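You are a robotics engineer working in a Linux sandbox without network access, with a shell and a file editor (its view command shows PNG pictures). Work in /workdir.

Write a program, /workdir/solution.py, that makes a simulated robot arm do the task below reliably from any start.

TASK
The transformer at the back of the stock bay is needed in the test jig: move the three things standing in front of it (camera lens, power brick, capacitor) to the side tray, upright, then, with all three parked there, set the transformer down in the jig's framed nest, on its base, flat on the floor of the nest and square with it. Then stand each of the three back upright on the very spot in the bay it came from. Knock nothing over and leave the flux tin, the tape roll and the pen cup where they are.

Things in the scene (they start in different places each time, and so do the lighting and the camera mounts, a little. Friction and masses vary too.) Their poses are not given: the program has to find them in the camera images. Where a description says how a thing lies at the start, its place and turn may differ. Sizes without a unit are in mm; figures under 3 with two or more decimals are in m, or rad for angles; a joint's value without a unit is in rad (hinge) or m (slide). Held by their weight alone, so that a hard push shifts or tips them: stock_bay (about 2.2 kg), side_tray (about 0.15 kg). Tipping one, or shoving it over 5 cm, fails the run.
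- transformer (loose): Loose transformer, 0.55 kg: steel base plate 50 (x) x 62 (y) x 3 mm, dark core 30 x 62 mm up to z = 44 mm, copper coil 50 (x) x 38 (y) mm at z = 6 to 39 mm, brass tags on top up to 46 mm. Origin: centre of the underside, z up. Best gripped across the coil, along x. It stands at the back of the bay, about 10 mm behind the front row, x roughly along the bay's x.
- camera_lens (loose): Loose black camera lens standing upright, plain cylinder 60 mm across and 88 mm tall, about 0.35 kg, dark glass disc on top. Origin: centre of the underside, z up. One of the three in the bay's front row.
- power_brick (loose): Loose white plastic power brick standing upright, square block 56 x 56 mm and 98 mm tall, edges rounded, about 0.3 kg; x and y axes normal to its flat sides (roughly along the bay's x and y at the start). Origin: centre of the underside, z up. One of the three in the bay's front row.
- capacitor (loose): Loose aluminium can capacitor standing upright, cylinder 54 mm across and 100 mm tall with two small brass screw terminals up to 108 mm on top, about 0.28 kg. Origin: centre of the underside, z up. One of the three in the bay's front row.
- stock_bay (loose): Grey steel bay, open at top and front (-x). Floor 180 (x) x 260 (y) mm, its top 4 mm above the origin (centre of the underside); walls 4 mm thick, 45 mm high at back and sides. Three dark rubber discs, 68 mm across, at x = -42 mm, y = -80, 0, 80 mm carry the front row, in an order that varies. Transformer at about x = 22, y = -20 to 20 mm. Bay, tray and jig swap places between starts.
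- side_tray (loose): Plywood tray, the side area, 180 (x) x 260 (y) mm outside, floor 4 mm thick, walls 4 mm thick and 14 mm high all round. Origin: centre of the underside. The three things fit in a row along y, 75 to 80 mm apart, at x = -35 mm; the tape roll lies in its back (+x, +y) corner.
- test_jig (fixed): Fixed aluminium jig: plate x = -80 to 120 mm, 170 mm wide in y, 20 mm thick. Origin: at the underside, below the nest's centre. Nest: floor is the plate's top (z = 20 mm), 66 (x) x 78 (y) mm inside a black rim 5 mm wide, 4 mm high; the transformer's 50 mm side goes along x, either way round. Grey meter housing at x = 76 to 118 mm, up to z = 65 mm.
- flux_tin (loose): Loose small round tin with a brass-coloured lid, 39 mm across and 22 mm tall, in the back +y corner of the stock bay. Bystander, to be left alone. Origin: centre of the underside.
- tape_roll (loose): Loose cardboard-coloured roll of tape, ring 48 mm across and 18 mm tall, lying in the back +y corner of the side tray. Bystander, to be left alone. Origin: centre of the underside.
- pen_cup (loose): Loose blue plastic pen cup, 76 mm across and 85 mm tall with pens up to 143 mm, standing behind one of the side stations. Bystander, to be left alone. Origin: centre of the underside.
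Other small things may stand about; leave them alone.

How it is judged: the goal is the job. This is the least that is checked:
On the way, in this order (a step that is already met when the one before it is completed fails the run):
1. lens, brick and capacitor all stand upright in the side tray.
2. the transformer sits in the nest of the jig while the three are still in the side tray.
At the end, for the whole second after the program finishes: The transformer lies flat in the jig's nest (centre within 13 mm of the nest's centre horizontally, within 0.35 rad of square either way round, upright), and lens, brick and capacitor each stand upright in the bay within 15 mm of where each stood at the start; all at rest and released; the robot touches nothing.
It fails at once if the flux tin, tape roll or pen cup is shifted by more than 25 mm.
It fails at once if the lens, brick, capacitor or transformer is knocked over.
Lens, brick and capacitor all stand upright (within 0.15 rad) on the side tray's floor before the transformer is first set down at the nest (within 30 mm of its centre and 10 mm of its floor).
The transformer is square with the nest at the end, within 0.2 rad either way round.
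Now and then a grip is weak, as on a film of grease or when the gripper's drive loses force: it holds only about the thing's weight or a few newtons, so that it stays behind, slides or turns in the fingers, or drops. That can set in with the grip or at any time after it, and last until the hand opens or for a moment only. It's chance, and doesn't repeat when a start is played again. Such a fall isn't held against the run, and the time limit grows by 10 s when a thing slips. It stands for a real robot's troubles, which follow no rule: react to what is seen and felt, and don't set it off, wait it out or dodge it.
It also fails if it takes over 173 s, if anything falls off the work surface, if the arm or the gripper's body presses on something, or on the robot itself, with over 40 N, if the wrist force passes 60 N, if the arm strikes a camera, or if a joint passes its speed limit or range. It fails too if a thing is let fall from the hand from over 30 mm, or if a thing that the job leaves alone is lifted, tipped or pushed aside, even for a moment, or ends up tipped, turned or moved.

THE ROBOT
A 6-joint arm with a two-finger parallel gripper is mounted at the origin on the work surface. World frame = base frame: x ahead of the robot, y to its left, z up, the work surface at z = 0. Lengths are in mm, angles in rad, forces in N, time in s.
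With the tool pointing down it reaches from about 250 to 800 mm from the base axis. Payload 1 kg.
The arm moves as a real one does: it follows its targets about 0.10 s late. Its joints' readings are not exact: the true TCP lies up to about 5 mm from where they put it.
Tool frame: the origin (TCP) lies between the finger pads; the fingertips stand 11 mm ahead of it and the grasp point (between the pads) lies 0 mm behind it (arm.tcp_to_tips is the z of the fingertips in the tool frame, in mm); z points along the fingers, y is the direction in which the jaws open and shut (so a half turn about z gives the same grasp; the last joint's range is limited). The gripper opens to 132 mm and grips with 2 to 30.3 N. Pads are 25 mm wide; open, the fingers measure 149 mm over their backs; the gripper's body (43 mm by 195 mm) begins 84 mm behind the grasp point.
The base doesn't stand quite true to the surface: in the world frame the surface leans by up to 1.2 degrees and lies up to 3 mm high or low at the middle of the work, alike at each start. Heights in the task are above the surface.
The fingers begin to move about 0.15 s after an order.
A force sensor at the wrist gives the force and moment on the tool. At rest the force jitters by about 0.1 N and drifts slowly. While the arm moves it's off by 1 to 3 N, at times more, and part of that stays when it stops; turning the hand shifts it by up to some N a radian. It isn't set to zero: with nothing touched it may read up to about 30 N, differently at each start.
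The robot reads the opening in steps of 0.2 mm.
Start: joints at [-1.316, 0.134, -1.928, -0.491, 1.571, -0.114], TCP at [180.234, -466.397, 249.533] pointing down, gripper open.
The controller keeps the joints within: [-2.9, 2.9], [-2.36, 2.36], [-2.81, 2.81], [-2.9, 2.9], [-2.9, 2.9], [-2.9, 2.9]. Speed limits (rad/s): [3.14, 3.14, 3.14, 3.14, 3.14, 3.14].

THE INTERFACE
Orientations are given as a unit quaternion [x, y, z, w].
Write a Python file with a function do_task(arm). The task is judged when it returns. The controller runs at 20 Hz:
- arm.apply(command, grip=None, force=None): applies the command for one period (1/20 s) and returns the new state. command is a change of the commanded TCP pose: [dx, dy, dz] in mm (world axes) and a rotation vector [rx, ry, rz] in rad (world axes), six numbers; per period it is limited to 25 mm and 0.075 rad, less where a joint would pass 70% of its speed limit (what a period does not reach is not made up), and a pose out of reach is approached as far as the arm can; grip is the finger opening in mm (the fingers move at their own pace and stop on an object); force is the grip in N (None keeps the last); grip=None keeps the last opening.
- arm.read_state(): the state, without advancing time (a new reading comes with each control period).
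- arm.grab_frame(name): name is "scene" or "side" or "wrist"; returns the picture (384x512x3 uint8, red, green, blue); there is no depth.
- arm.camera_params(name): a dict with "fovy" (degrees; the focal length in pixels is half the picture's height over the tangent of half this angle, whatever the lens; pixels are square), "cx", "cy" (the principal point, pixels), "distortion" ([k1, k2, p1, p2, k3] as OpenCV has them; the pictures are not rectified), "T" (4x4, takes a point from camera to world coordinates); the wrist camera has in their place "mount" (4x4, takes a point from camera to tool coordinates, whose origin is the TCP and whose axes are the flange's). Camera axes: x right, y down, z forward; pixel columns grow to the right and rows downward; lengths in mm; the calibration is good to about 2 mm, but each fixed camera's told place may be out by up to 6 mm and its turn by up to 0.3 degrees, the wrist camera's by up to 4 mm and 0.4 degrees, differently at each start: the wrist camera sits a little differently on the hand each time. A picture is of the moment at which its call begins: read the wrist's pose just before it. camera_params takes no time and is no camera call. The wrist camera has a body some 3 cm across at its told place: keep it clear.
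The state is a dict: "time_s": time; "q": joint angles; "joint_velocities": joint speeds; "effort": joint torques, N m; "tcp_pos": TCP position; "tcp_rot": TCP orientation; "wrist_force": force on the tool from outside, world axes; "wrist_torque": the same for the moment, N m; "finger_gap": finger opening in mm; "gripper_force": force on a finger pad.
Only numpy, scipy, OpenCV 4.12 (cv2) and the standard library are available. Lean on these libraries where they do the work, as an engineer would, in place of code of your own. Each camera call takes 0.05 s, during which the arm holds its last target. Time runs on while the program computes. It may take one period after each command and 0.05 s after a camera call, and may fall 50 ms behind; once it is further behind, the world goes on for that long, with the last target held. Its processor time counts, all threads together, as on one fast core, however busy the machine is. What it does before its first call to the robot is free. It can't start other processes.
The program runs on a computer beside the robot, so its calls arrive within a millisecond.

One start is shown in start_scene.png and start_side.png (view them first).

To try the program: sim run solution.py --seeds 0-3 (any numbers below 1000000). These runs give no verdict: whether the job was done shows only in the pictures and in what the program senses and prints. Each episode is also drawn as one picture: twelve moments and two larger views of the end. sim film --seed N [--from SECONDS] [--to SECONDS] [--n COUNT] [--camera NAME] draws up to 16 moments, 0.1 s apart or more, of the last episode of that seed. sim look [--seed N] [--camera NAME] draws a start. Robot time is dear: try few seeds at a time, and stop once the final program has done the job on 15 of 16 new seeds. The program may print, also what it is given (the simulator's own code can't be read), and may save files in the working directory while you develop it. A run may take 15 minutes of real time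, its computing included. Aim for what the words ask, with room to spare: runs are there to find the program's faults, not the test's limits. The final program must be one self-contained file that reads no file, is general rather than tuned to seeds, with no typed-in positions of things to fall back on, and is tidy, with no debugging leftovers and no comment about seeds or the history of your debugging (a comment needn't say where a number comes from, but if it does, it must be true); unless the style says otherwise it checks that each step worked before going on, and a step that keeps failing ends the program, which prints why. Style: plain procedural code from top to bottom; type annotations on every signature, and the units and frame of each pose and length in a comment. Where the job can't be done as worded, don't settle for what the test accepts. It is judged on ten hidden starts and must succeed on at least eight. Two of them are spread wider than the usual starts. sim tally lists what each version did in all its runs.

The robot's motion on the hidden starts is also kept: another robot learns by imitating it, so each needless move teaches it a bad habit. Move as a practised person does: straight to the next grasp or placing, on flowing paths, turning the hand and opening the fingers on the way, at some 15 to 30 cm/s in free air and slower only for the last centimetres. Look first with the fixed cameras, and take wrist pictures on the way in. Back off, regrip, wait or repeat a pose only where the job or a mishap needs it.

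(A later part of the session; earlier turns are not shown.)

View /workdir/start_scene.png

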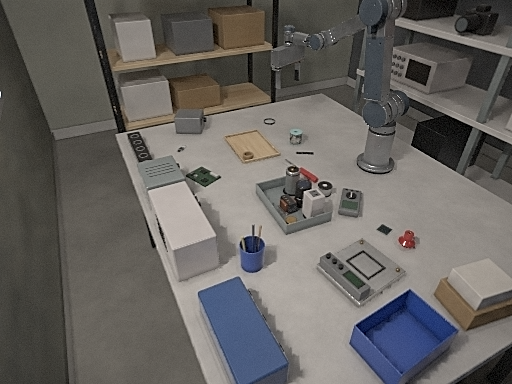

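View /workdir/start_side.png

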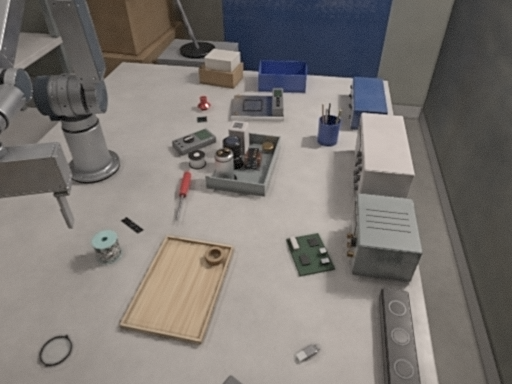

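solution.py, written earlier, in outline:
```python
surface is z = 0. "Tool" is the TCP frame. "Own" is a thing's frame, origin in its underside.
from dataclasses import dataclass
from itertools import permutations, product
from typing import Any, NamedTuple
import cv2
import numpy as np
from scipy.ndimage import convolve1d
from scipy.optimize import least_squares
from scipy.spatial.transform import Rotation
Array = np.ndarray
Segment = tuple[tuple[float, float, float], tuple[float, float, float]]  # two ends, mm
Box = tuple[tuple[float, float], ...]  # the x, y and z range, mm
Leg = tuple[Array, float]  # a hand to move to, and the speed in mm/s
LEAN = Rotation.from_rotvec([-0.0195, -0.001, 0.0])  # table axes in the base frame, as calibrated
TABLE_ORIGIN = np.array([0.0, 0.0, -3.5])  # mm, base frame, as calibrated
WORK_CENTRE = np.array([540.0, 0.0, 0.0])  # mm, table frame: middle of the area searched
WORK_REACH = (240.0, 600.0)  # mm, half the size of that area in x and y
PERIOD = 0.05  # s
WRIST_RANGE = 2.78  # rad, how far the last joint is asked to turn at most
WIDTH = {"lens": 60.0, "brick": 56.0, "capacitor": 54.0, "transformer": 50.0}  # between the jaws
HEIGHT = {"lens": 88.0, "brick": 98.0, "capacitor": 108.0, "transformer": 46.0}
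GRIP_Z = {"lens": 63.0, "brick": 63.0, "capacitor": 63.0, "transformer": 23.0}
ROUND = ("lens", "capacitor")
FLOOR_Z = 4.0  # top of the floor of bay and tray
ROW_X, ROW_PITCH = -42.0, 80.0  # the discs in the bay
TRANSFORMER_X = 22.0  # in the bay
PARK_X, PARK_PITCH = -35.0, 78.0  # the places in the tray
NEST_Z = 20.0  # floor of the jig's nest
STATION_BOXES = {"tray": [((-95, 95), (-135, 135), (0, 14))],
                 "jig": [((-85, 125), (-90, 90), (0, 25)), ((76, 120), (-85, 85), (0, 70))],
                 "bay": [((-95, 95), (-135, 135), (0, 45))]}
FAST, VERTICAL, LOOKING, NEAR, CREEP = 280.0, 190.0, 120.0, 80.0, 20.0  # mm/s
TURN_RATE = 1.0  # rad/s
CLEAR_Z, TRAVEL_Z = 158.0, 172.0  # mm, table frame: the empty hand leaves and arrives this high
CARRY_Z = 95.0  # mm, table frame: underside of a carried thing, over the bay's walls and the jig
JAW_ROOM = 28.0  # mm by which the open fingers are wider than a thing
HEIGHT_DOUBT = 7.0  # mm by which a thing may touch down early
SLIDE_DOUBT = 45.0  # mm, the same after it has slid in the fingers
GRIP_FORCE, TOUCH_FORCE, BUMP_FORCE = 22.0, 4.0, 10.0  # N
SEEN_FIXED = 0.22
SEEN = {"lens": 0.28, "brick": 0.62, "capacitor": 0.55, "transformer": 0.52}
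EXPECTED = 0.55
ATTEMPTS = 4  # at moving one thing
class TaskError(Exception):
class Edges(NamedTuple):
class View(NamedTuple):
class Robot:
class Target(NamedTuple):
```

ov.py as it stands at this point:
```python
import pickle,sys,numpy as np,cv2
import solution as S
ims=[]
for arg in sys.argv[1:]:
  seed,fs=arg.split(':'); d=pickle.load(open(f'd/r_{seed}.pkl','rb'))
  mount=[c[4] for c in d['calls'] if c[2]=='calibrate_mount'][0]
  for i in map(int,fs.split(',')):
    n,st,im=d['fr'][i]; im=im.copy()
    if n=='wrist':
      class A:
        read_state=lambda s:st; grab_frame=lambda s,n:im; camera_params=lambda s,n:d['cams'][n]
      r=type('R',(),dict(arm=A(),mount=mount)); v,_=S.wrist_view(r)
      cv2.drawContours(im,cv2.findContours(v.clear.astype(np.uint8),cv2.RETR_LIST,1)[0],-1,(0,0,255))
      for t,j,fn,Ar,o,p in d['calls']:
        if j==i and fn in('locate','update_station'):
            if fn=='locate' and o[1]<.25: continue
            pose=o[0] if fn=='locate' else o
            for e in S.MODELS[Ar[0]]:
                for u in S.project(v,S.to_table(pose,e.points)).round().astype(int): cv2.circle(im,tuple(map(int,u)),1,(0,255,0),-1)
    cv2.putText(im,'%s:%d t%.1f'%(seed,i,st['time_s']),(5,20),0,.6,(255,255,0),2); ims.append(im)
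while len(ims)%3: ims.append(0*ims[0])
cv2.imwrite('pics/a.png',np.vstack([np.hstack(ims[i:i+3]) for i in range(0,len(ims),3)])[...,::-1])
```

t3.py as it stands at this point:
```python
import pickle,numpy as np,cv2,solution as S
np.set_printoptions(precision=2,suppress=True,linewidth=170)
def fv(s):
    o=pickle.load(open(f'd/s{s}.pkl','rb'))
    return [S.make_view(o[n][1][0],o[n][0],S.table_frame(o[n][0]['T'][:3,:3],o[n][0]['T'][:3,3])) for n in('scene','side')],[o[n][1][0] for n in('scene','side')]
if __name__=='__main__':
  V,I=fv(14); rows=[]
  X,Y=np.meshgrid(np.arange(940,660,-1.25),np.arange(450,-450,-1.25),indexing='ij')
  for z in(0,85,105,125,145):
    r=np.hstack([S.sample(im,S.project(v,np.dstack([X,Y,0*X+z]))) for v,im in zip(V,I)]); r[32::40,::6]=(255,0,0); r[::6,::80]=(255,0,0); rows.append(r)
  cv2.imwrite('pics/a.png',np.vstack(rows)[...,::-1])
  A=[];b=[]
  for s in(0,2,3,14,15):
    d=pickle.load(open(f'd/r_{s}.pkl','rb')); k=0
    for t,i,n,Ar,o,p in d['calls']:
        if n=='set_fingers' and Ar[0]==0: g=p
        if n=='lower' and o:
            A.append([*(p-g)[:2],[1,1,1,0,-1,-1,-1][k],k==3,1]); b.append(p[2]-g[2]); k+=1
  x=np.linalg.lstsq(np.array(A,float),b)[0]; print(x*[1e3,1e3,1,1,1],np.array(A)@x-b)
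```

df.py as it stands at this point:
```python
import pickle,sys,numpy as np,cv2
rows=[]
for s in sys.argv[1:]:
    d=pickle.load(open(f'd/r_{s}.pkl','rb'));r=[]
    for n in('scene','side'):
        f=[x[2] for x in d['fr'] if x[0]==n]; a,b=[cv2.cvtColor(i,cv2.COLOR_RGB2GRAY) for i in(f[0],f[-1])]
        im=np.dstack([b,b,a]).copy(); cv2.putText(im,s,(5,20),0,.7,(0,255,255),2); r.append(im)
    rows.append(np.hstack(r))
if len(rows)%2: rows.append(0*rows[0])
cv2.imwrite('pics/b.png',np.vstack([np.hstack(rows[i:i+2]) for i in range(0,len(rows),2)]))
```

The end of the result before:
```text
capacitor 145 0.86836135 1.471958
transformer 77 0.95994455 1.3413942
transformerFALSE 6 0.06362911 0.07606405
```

```bash
cd /workdir; python3 -c "import solution" && md5sum solution.py && sim run solution.py --seeds 2000-2015 | grep -v -E 'printed|drawn'; sim tally | tail -3
python3 - <<'E'
import cv2,glob,numpy as np
for k in range(2):
    I=[]
    for s in range(2000+8*k,2008+8*k):
        im=cv2.imread(glob.glob(f'pics/film_*_{s}.png')[0])[675:]; im=cv2.resize(im,(960,360),interpolation=cv2.INTER_AREA); cv2.putText(im,str(s),(5,40),0,.8,(0,255,255),2); I.append(im)
    cv2.imwrite(f'pics/end{k}.png',np.vstack([np.hstack(I[i:i+2]) for i in range(0,8,2)]))
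E
```

View /workdir/pics/end0.png

View /workdir/pics/end1.png

```text
c760972f327336ff8b19a477c049aec3  solution.py
seed 2000: ran (75.13 s, 1.48 s of it while the program computed)
  peaks (forces smoothed over 0.04 s; joint_speed as a share of its limit): {'wrist_N': 15.81, 'joint_speed': 0.29}
    Done: the transformer is in the jig and the front row is back in the bay.
seed 2001: ran (60.98 s, 1.38 s of it while the program computed)
  peaks (forces smoothed over 0.04 s; joint_speed as a share of its limit): {'wrist_N': 13.28, 'joint_speed': 0.31}
    Done: the transformer is in the jig and the front row is back in the bay.
seed 2002: ran (58.49 s, 1.34 s of it while the program computed)
  peaks (forces smoothed over 0.04 s; joint_speed as a share of its limit): {'wrist_N': 10.86, 'joint_speed': 0.29}
    Done: the transformer is in the jig and the front row is back in the bay.
seed 2003: ran (56.0 s, 1.4 s of it while the program computed)
  peaks (forces smoothed over 0.04 s; joint_speed as a share of its limit): {'wrist_N': 13.43, 'joint_speed': 0.33}
    Done: the transformer is in the jig and the front row is back in the bay.
seed 2004: ran (58.89 s, 1.44 s of it while the program computed)
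  peaks (forces smoothed over 0.04 s; joint_speed as a share of its limit): {'wrist_N': 12.08, 'joint_speed': 0.25}
    Done: the transformer is in the jig and the front row is back in the bay.
seed 2005: ran (38.24 s, 4.19 s of it while the program computed)
  peaks (forces smoothed over 0.04 s; joint_speed as a share of its limit): {'wrist_N': 9.16, 'joint_speed': 0.22}
    Missed the capacitor.
    The lens is not at its place in the tray yet.
    Stopped: the brick is not standing upright anywhere near the hand.
seed 2006: ran (59.62 s, 1.52 s of it while the program computed)
  peaks (forces smoothed over 0.04 s; joint_speed as a share of its limit): {'wrist_N': 18.36, 'joint_speed': 0.25}
    Done: the transformer is in the jig and the front row is back in the bay.
seed 2007: ran (68.09 s, 1.39 s of it while the program computed)
  peaks (forces smoothed over 0.04 s; joint_speed as a share of its limit): {'wrist_N': 11.55, 'joint_speed': 0.27}
    Done: the transformer is in the jig and the front row is back in the bay.
seed 2008: ran (59.87 s, 1.52 s of it while the program computed)
  peaks (forces smoothed over 0.04 s; joint_speed as a share of its limit): {'wrist_N': 10.11, 'joint_speed': 0.29}
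    Done: the transformer is in the jig and the front row is back in the bay.
seed 2009: ran (60.73 s, 1.28 s of it while the program computed)
  peaks (forces smoothed over 0.04 s; joint_speed as a share of its limit): {'wrist_N': 12.86, 'joint_speed': 0.25}
    Done: the transformer is in the jig and the front row is back in the bay.
seed 2010: ran (60.01 s, 1.41 s of it while the program computed)
  peaks (forces smoothed over 0.04 s; joint_speed as a share of its limit): {'wrist_N': 9.35, 'joint_speed': 0.25}
    Done: the transformer is in the jig and the front row is back in the bay.
seed 2011: ran (57.53 s, 1.33 s of it while the program computed)
  peaks (forces smoothed over 0.04 s; joint_speed as a share of its limit): {'wrist_N': 13.74, 'joint_speed': 0.24}
    Done: the transformer is in the jig and the front row is back in the bay.
seed 2012: ran (63.56 s, 1.41 s of it while the program computed)
  peaks (forces smoothed over 0.04 s; joint_speed as a share of its limit): {'wrist_N': 17.11, 'joint_speed': 0.35}
    Done: the transformer is in the jig and the front row is back in the bay.
seed 2013: ran (75.01 s, 1.36 s of it while the program computed)
  peaks (forces smoothed over 0.04 s; joint_speed as a share of its limit): {'wrist_N': 12.53, 'joint_speed': 0.25}
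    Done: the transformer is in the jig and the front row is back in the bay.
seed 2014: ran (62.75 s, 1.2 s of it while the program computed)
  peaks (forces smoothed over 0.04 s; joint_speed as a share of its limit): {'wrist_N': 14.15, 'joint_speed': 0.23}
    Done: the transformer is in the jig and the front row is back in the bay.
seed 2015: ran (61.66 s, 1.31 s of it while the program computed)
  peaks (forces smoothed over 0.04 s; joint_speed as a share of its limit): {'wrist_N': 12.83, 'joint_speed': 0.22}
    Done: the transformer is in the jig and the front row is back in the bay.
16 run
version 9, dev.py: 8 runs, on seeds 100-107; peak wrist force 23 N, highest fall 0 mm, largest shift of a thing to be left alone 4 mm
version 10, dev.py: 1 runs, on seeds 2; peak wrist force 30 N, highest fall 12 mm, largest shift of a thing to be left alone 397 mm
version 11, solution.py as it stands: 16 runs, on seeds 2000-2015; peak wrist force 18 N, highest fall 0 mm, largest shift of a thing to be left alone 648 mm
```

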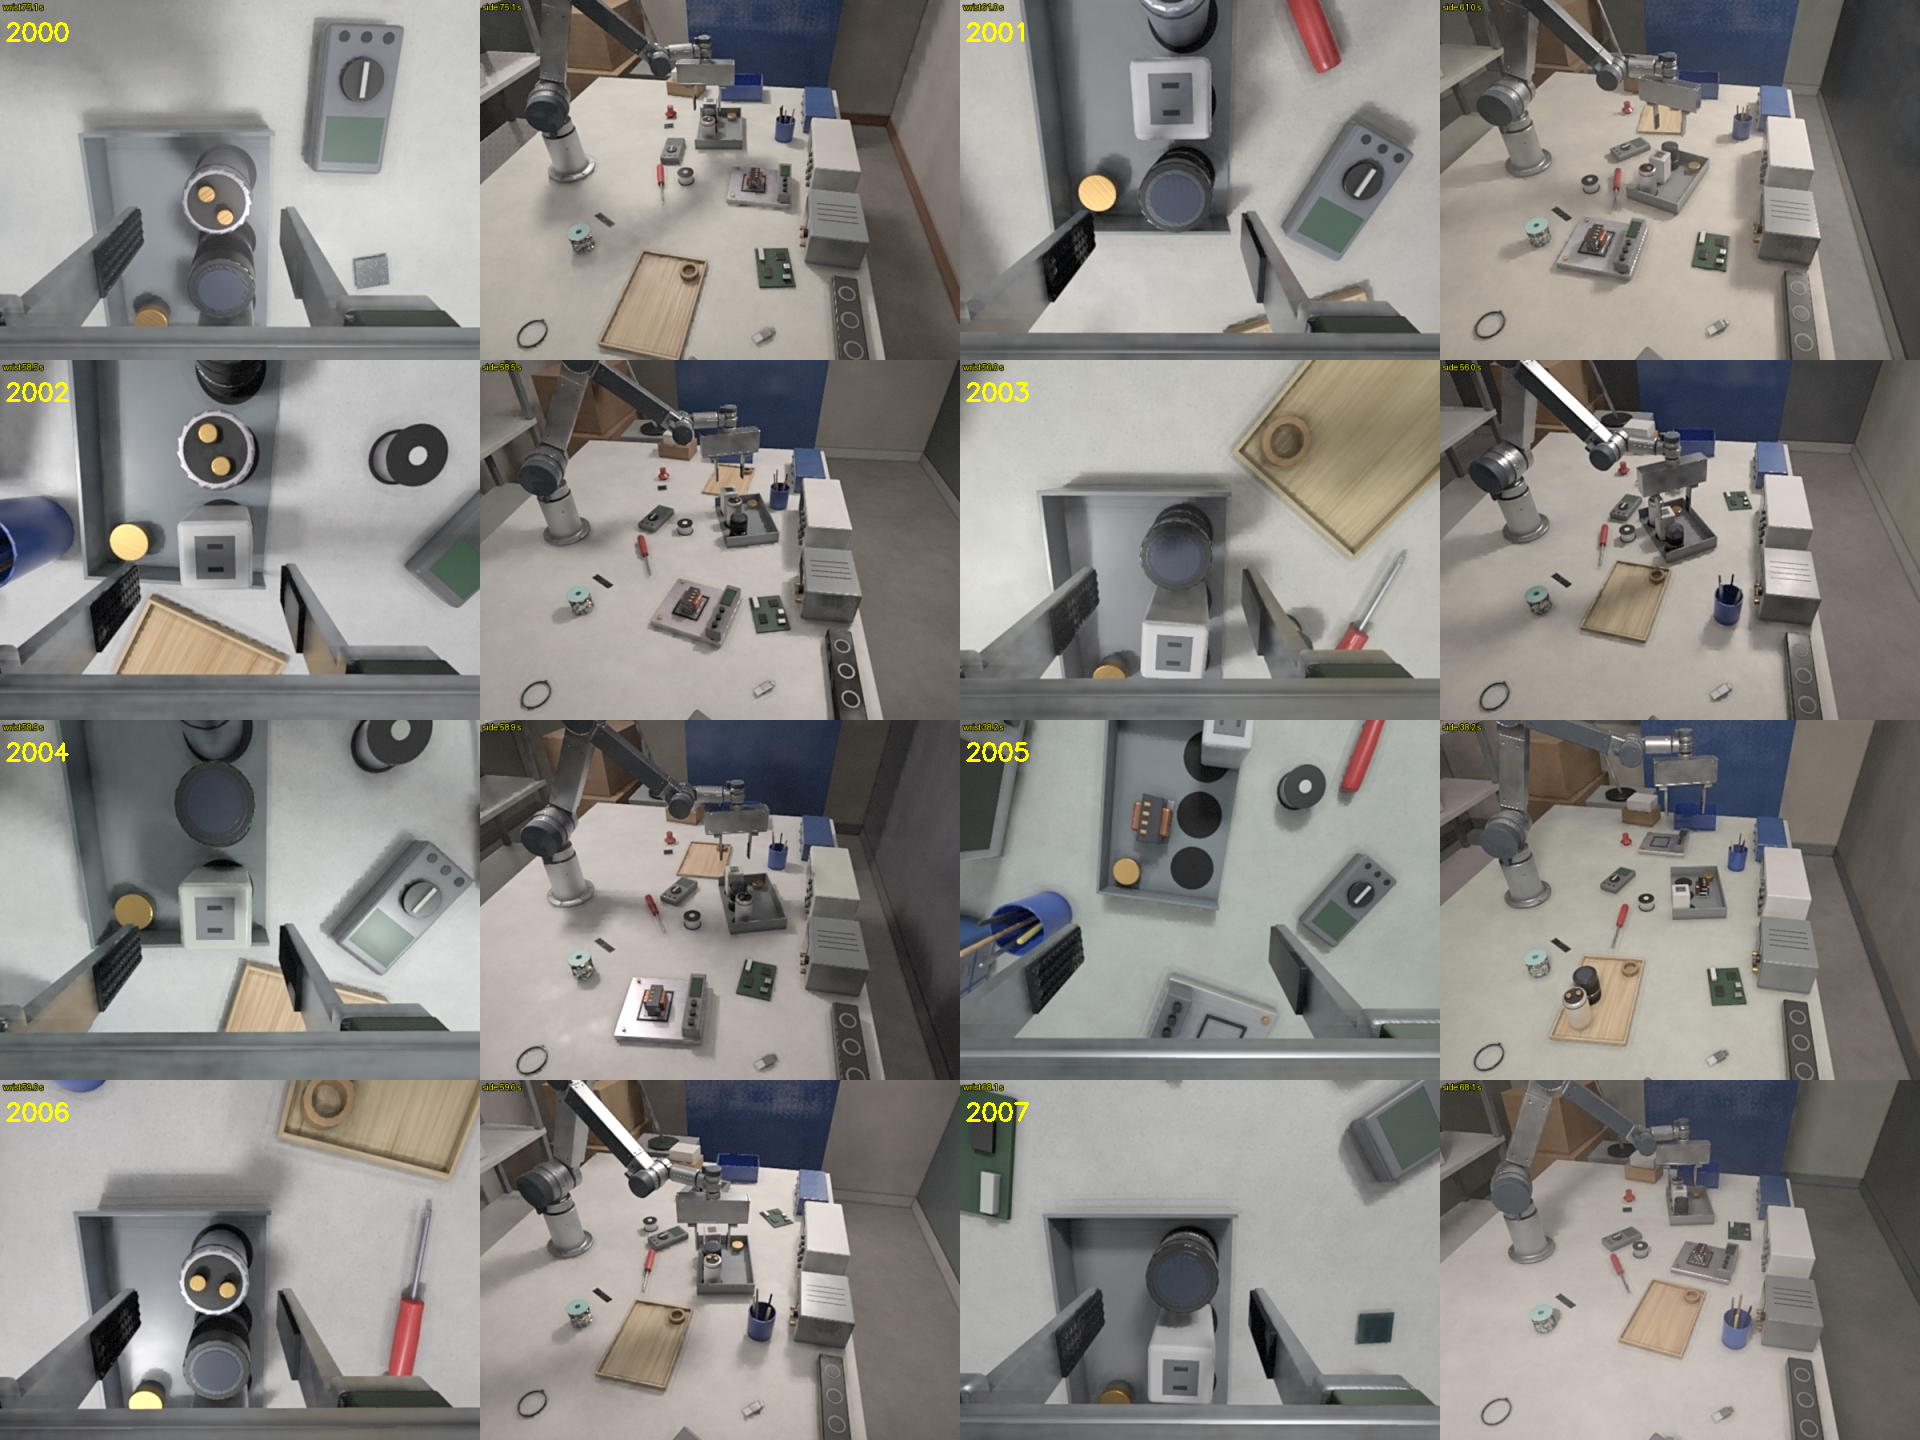

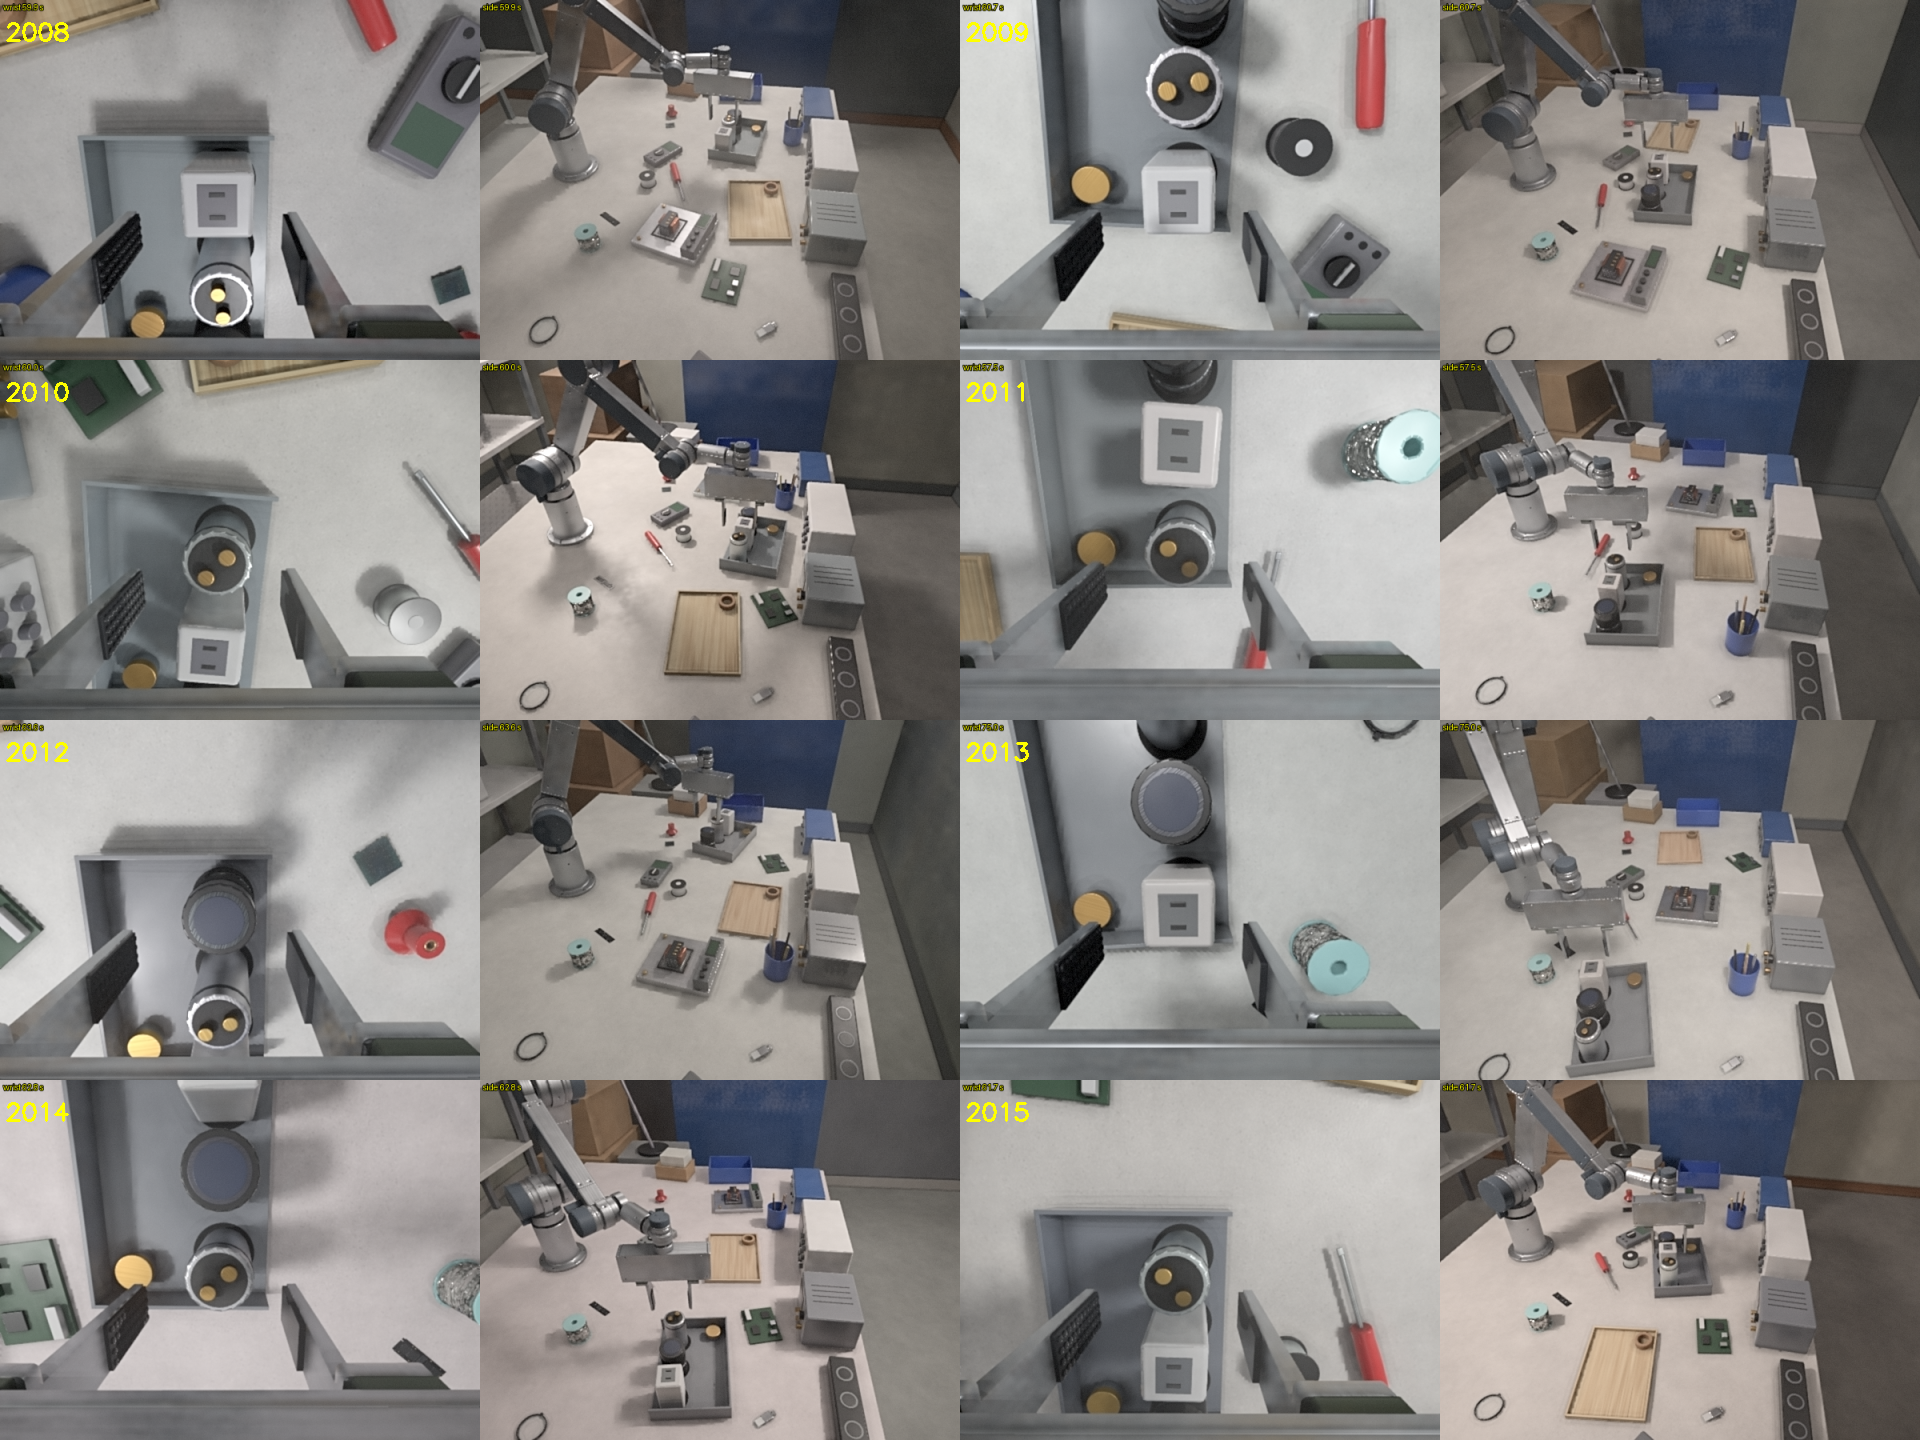

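```bash
cd /workdir; python3 - <<'E'
import subprocess,cv2,numpy as np,shutil
def film(*a): return subprocess.run(['sim','film',*map(str,a)],capture_output=True,text=True).stdout.split()[-1]
I=[]
for s,t in[(2003,55.5),(2006,59),(2010,59.5),(2015,61)]:
    im=cv2.imread(film('--seed',s,'--from',t,'--to',t+.2,'--n',1,'--camera','scene')); im=cv2.resize(im,(900,675)); cv2.putText(im,str(s),(5,50),0,.9,(0,255,255),2); I.append(im)
cv2.imwrite('pics/a.png',np.vstack([np.hstack(I[:2]),np.hstack(I[2:])]))
shutil.copy(film('--seed',2005,'--from',3.5,'--to',31,'--n',16,'--camera','wrist'),'pics/b.png')
E
md5sum solution.py; grep -n -i -E 'seed|debug|pickle|open\(' solution.py; python3 - <<'E'
import ast
t=ast.parse(open('/workdir/solution.py').read()); F=[n for n in ast.walk(t) if isinstance(n,ast.FunctionDef)]
used={n.id for n in ast.walk(t) if isinstance(n,ast.Name) and isinstance(n.ctx,ast.Load)}
print('unannotated',[f.name for f in F if f.returns is None or any(a.annotation is None for a in f.args.args)],'unused',[f.name for f in F if f.name not in used])
E
```

View /workdir/pics/a.png

View /workdir/pics/b.png

```text
c760972f327336ff8b19a477c049aec3  solution.py
unannotated [] unused ['do_task']
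```

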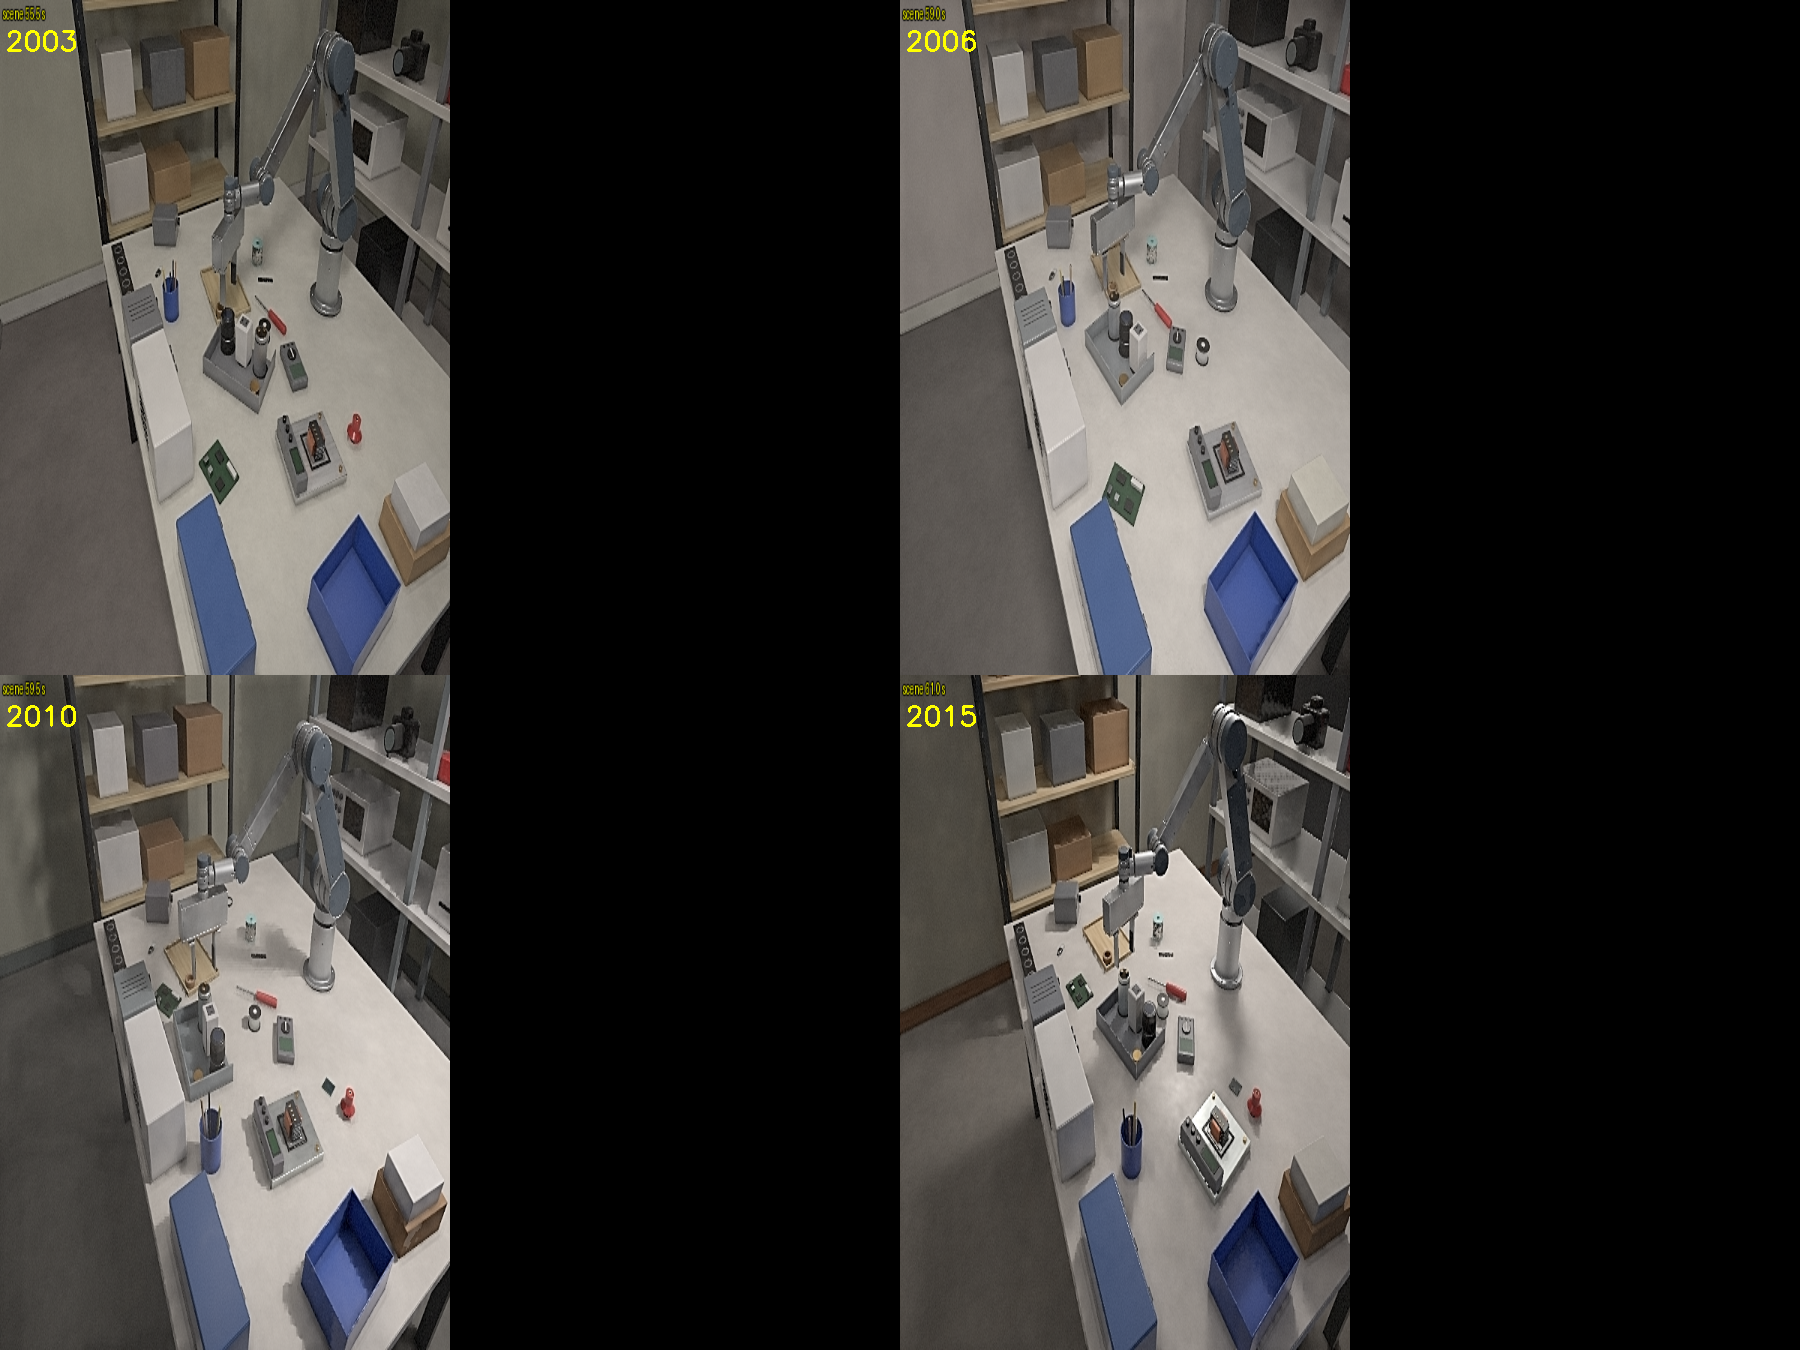

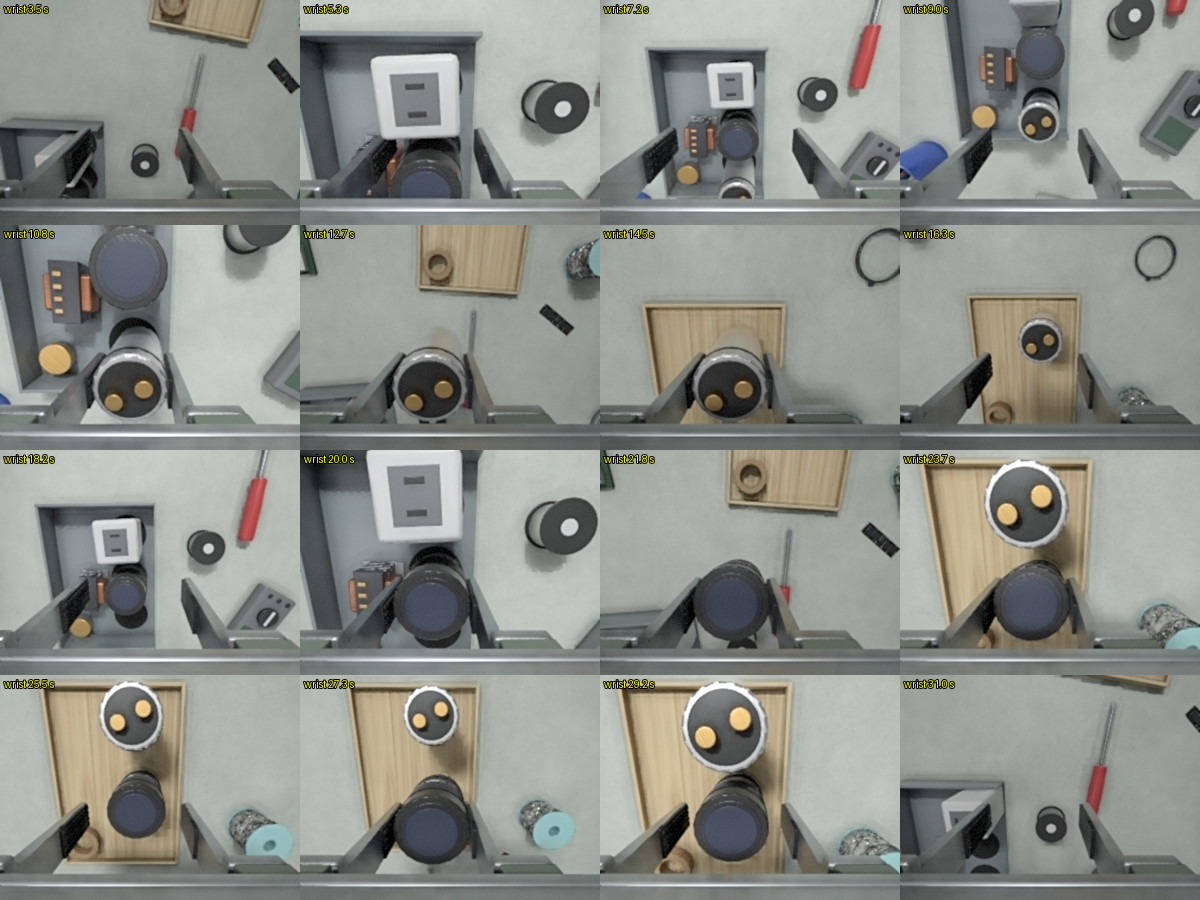

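```bash
cd /workdir; cp $(sim film --seed 2005 --from 20.0 --to 22.2 --n 12 --camera wrist | awk '{print $NF}') pics/a.png; cp $(sim film --seed 2005 --from 20.6 --to 21.5 --n 4 --camera side | awk '{print $NF}') pics/b.png
```

View /workdir/pics/a.png

View /workdir/pics/b.png

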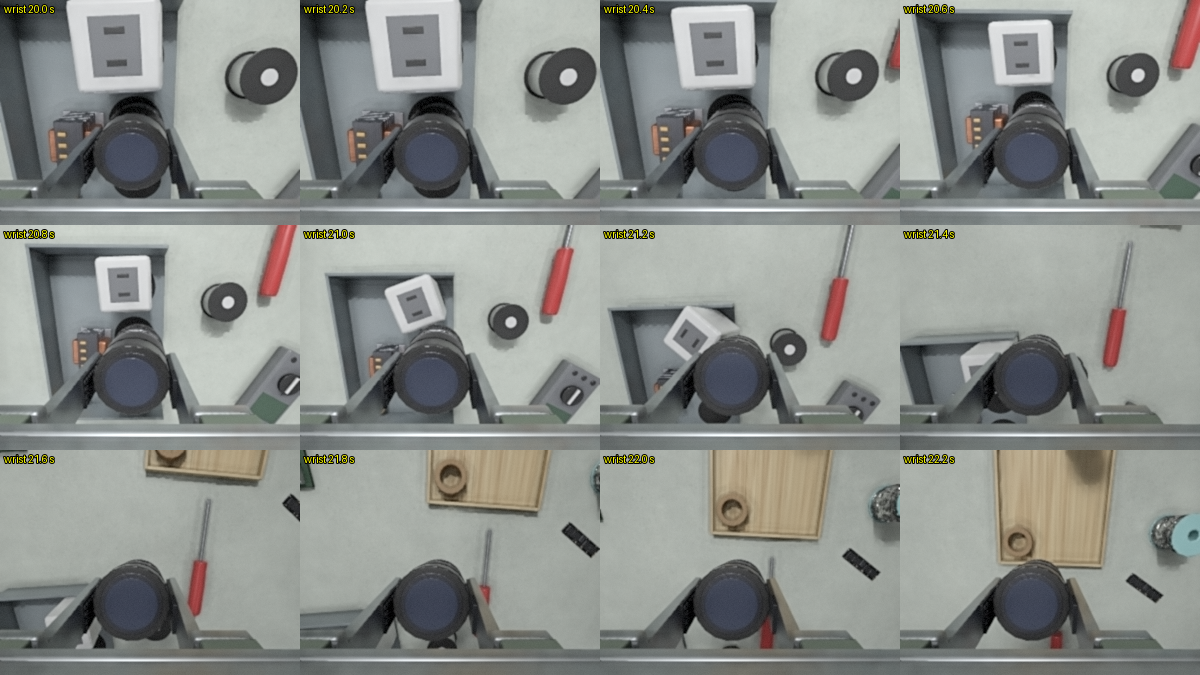

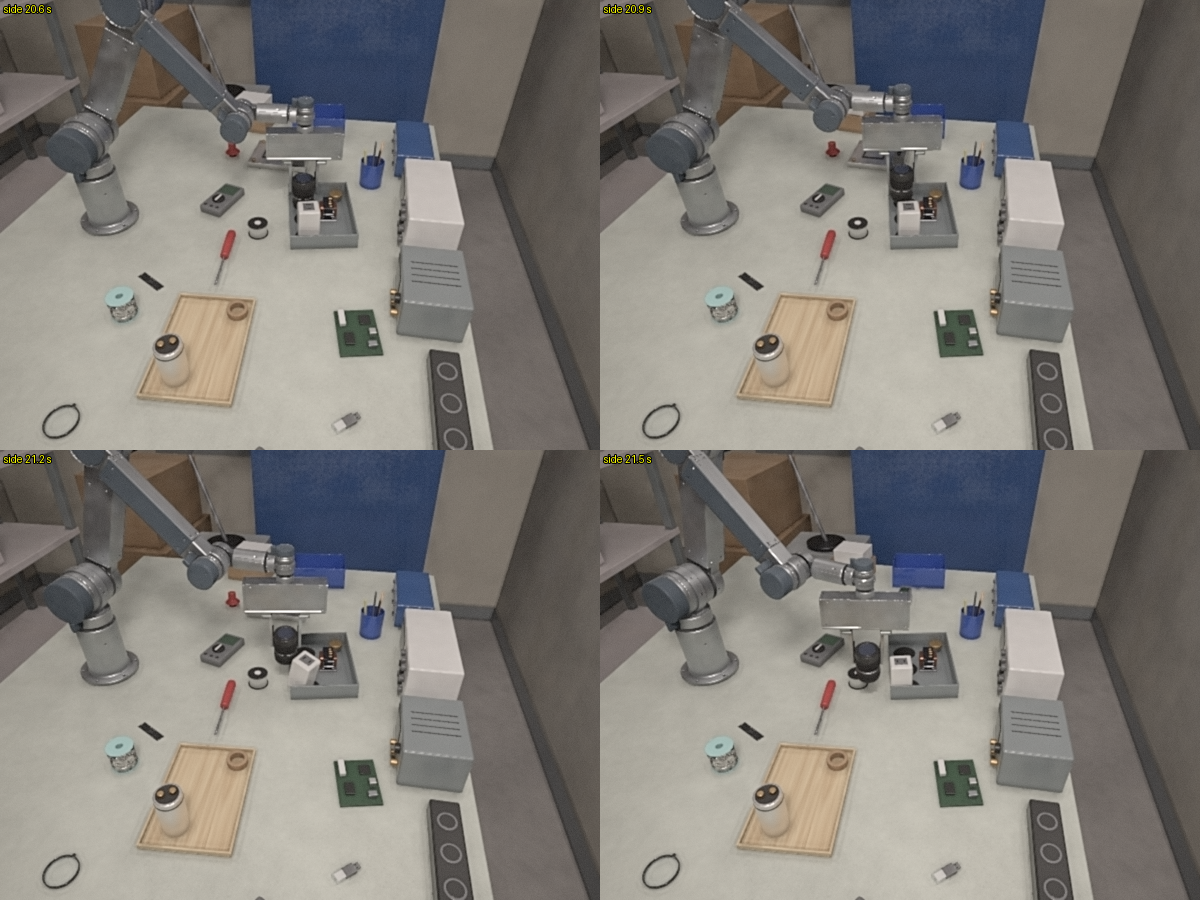

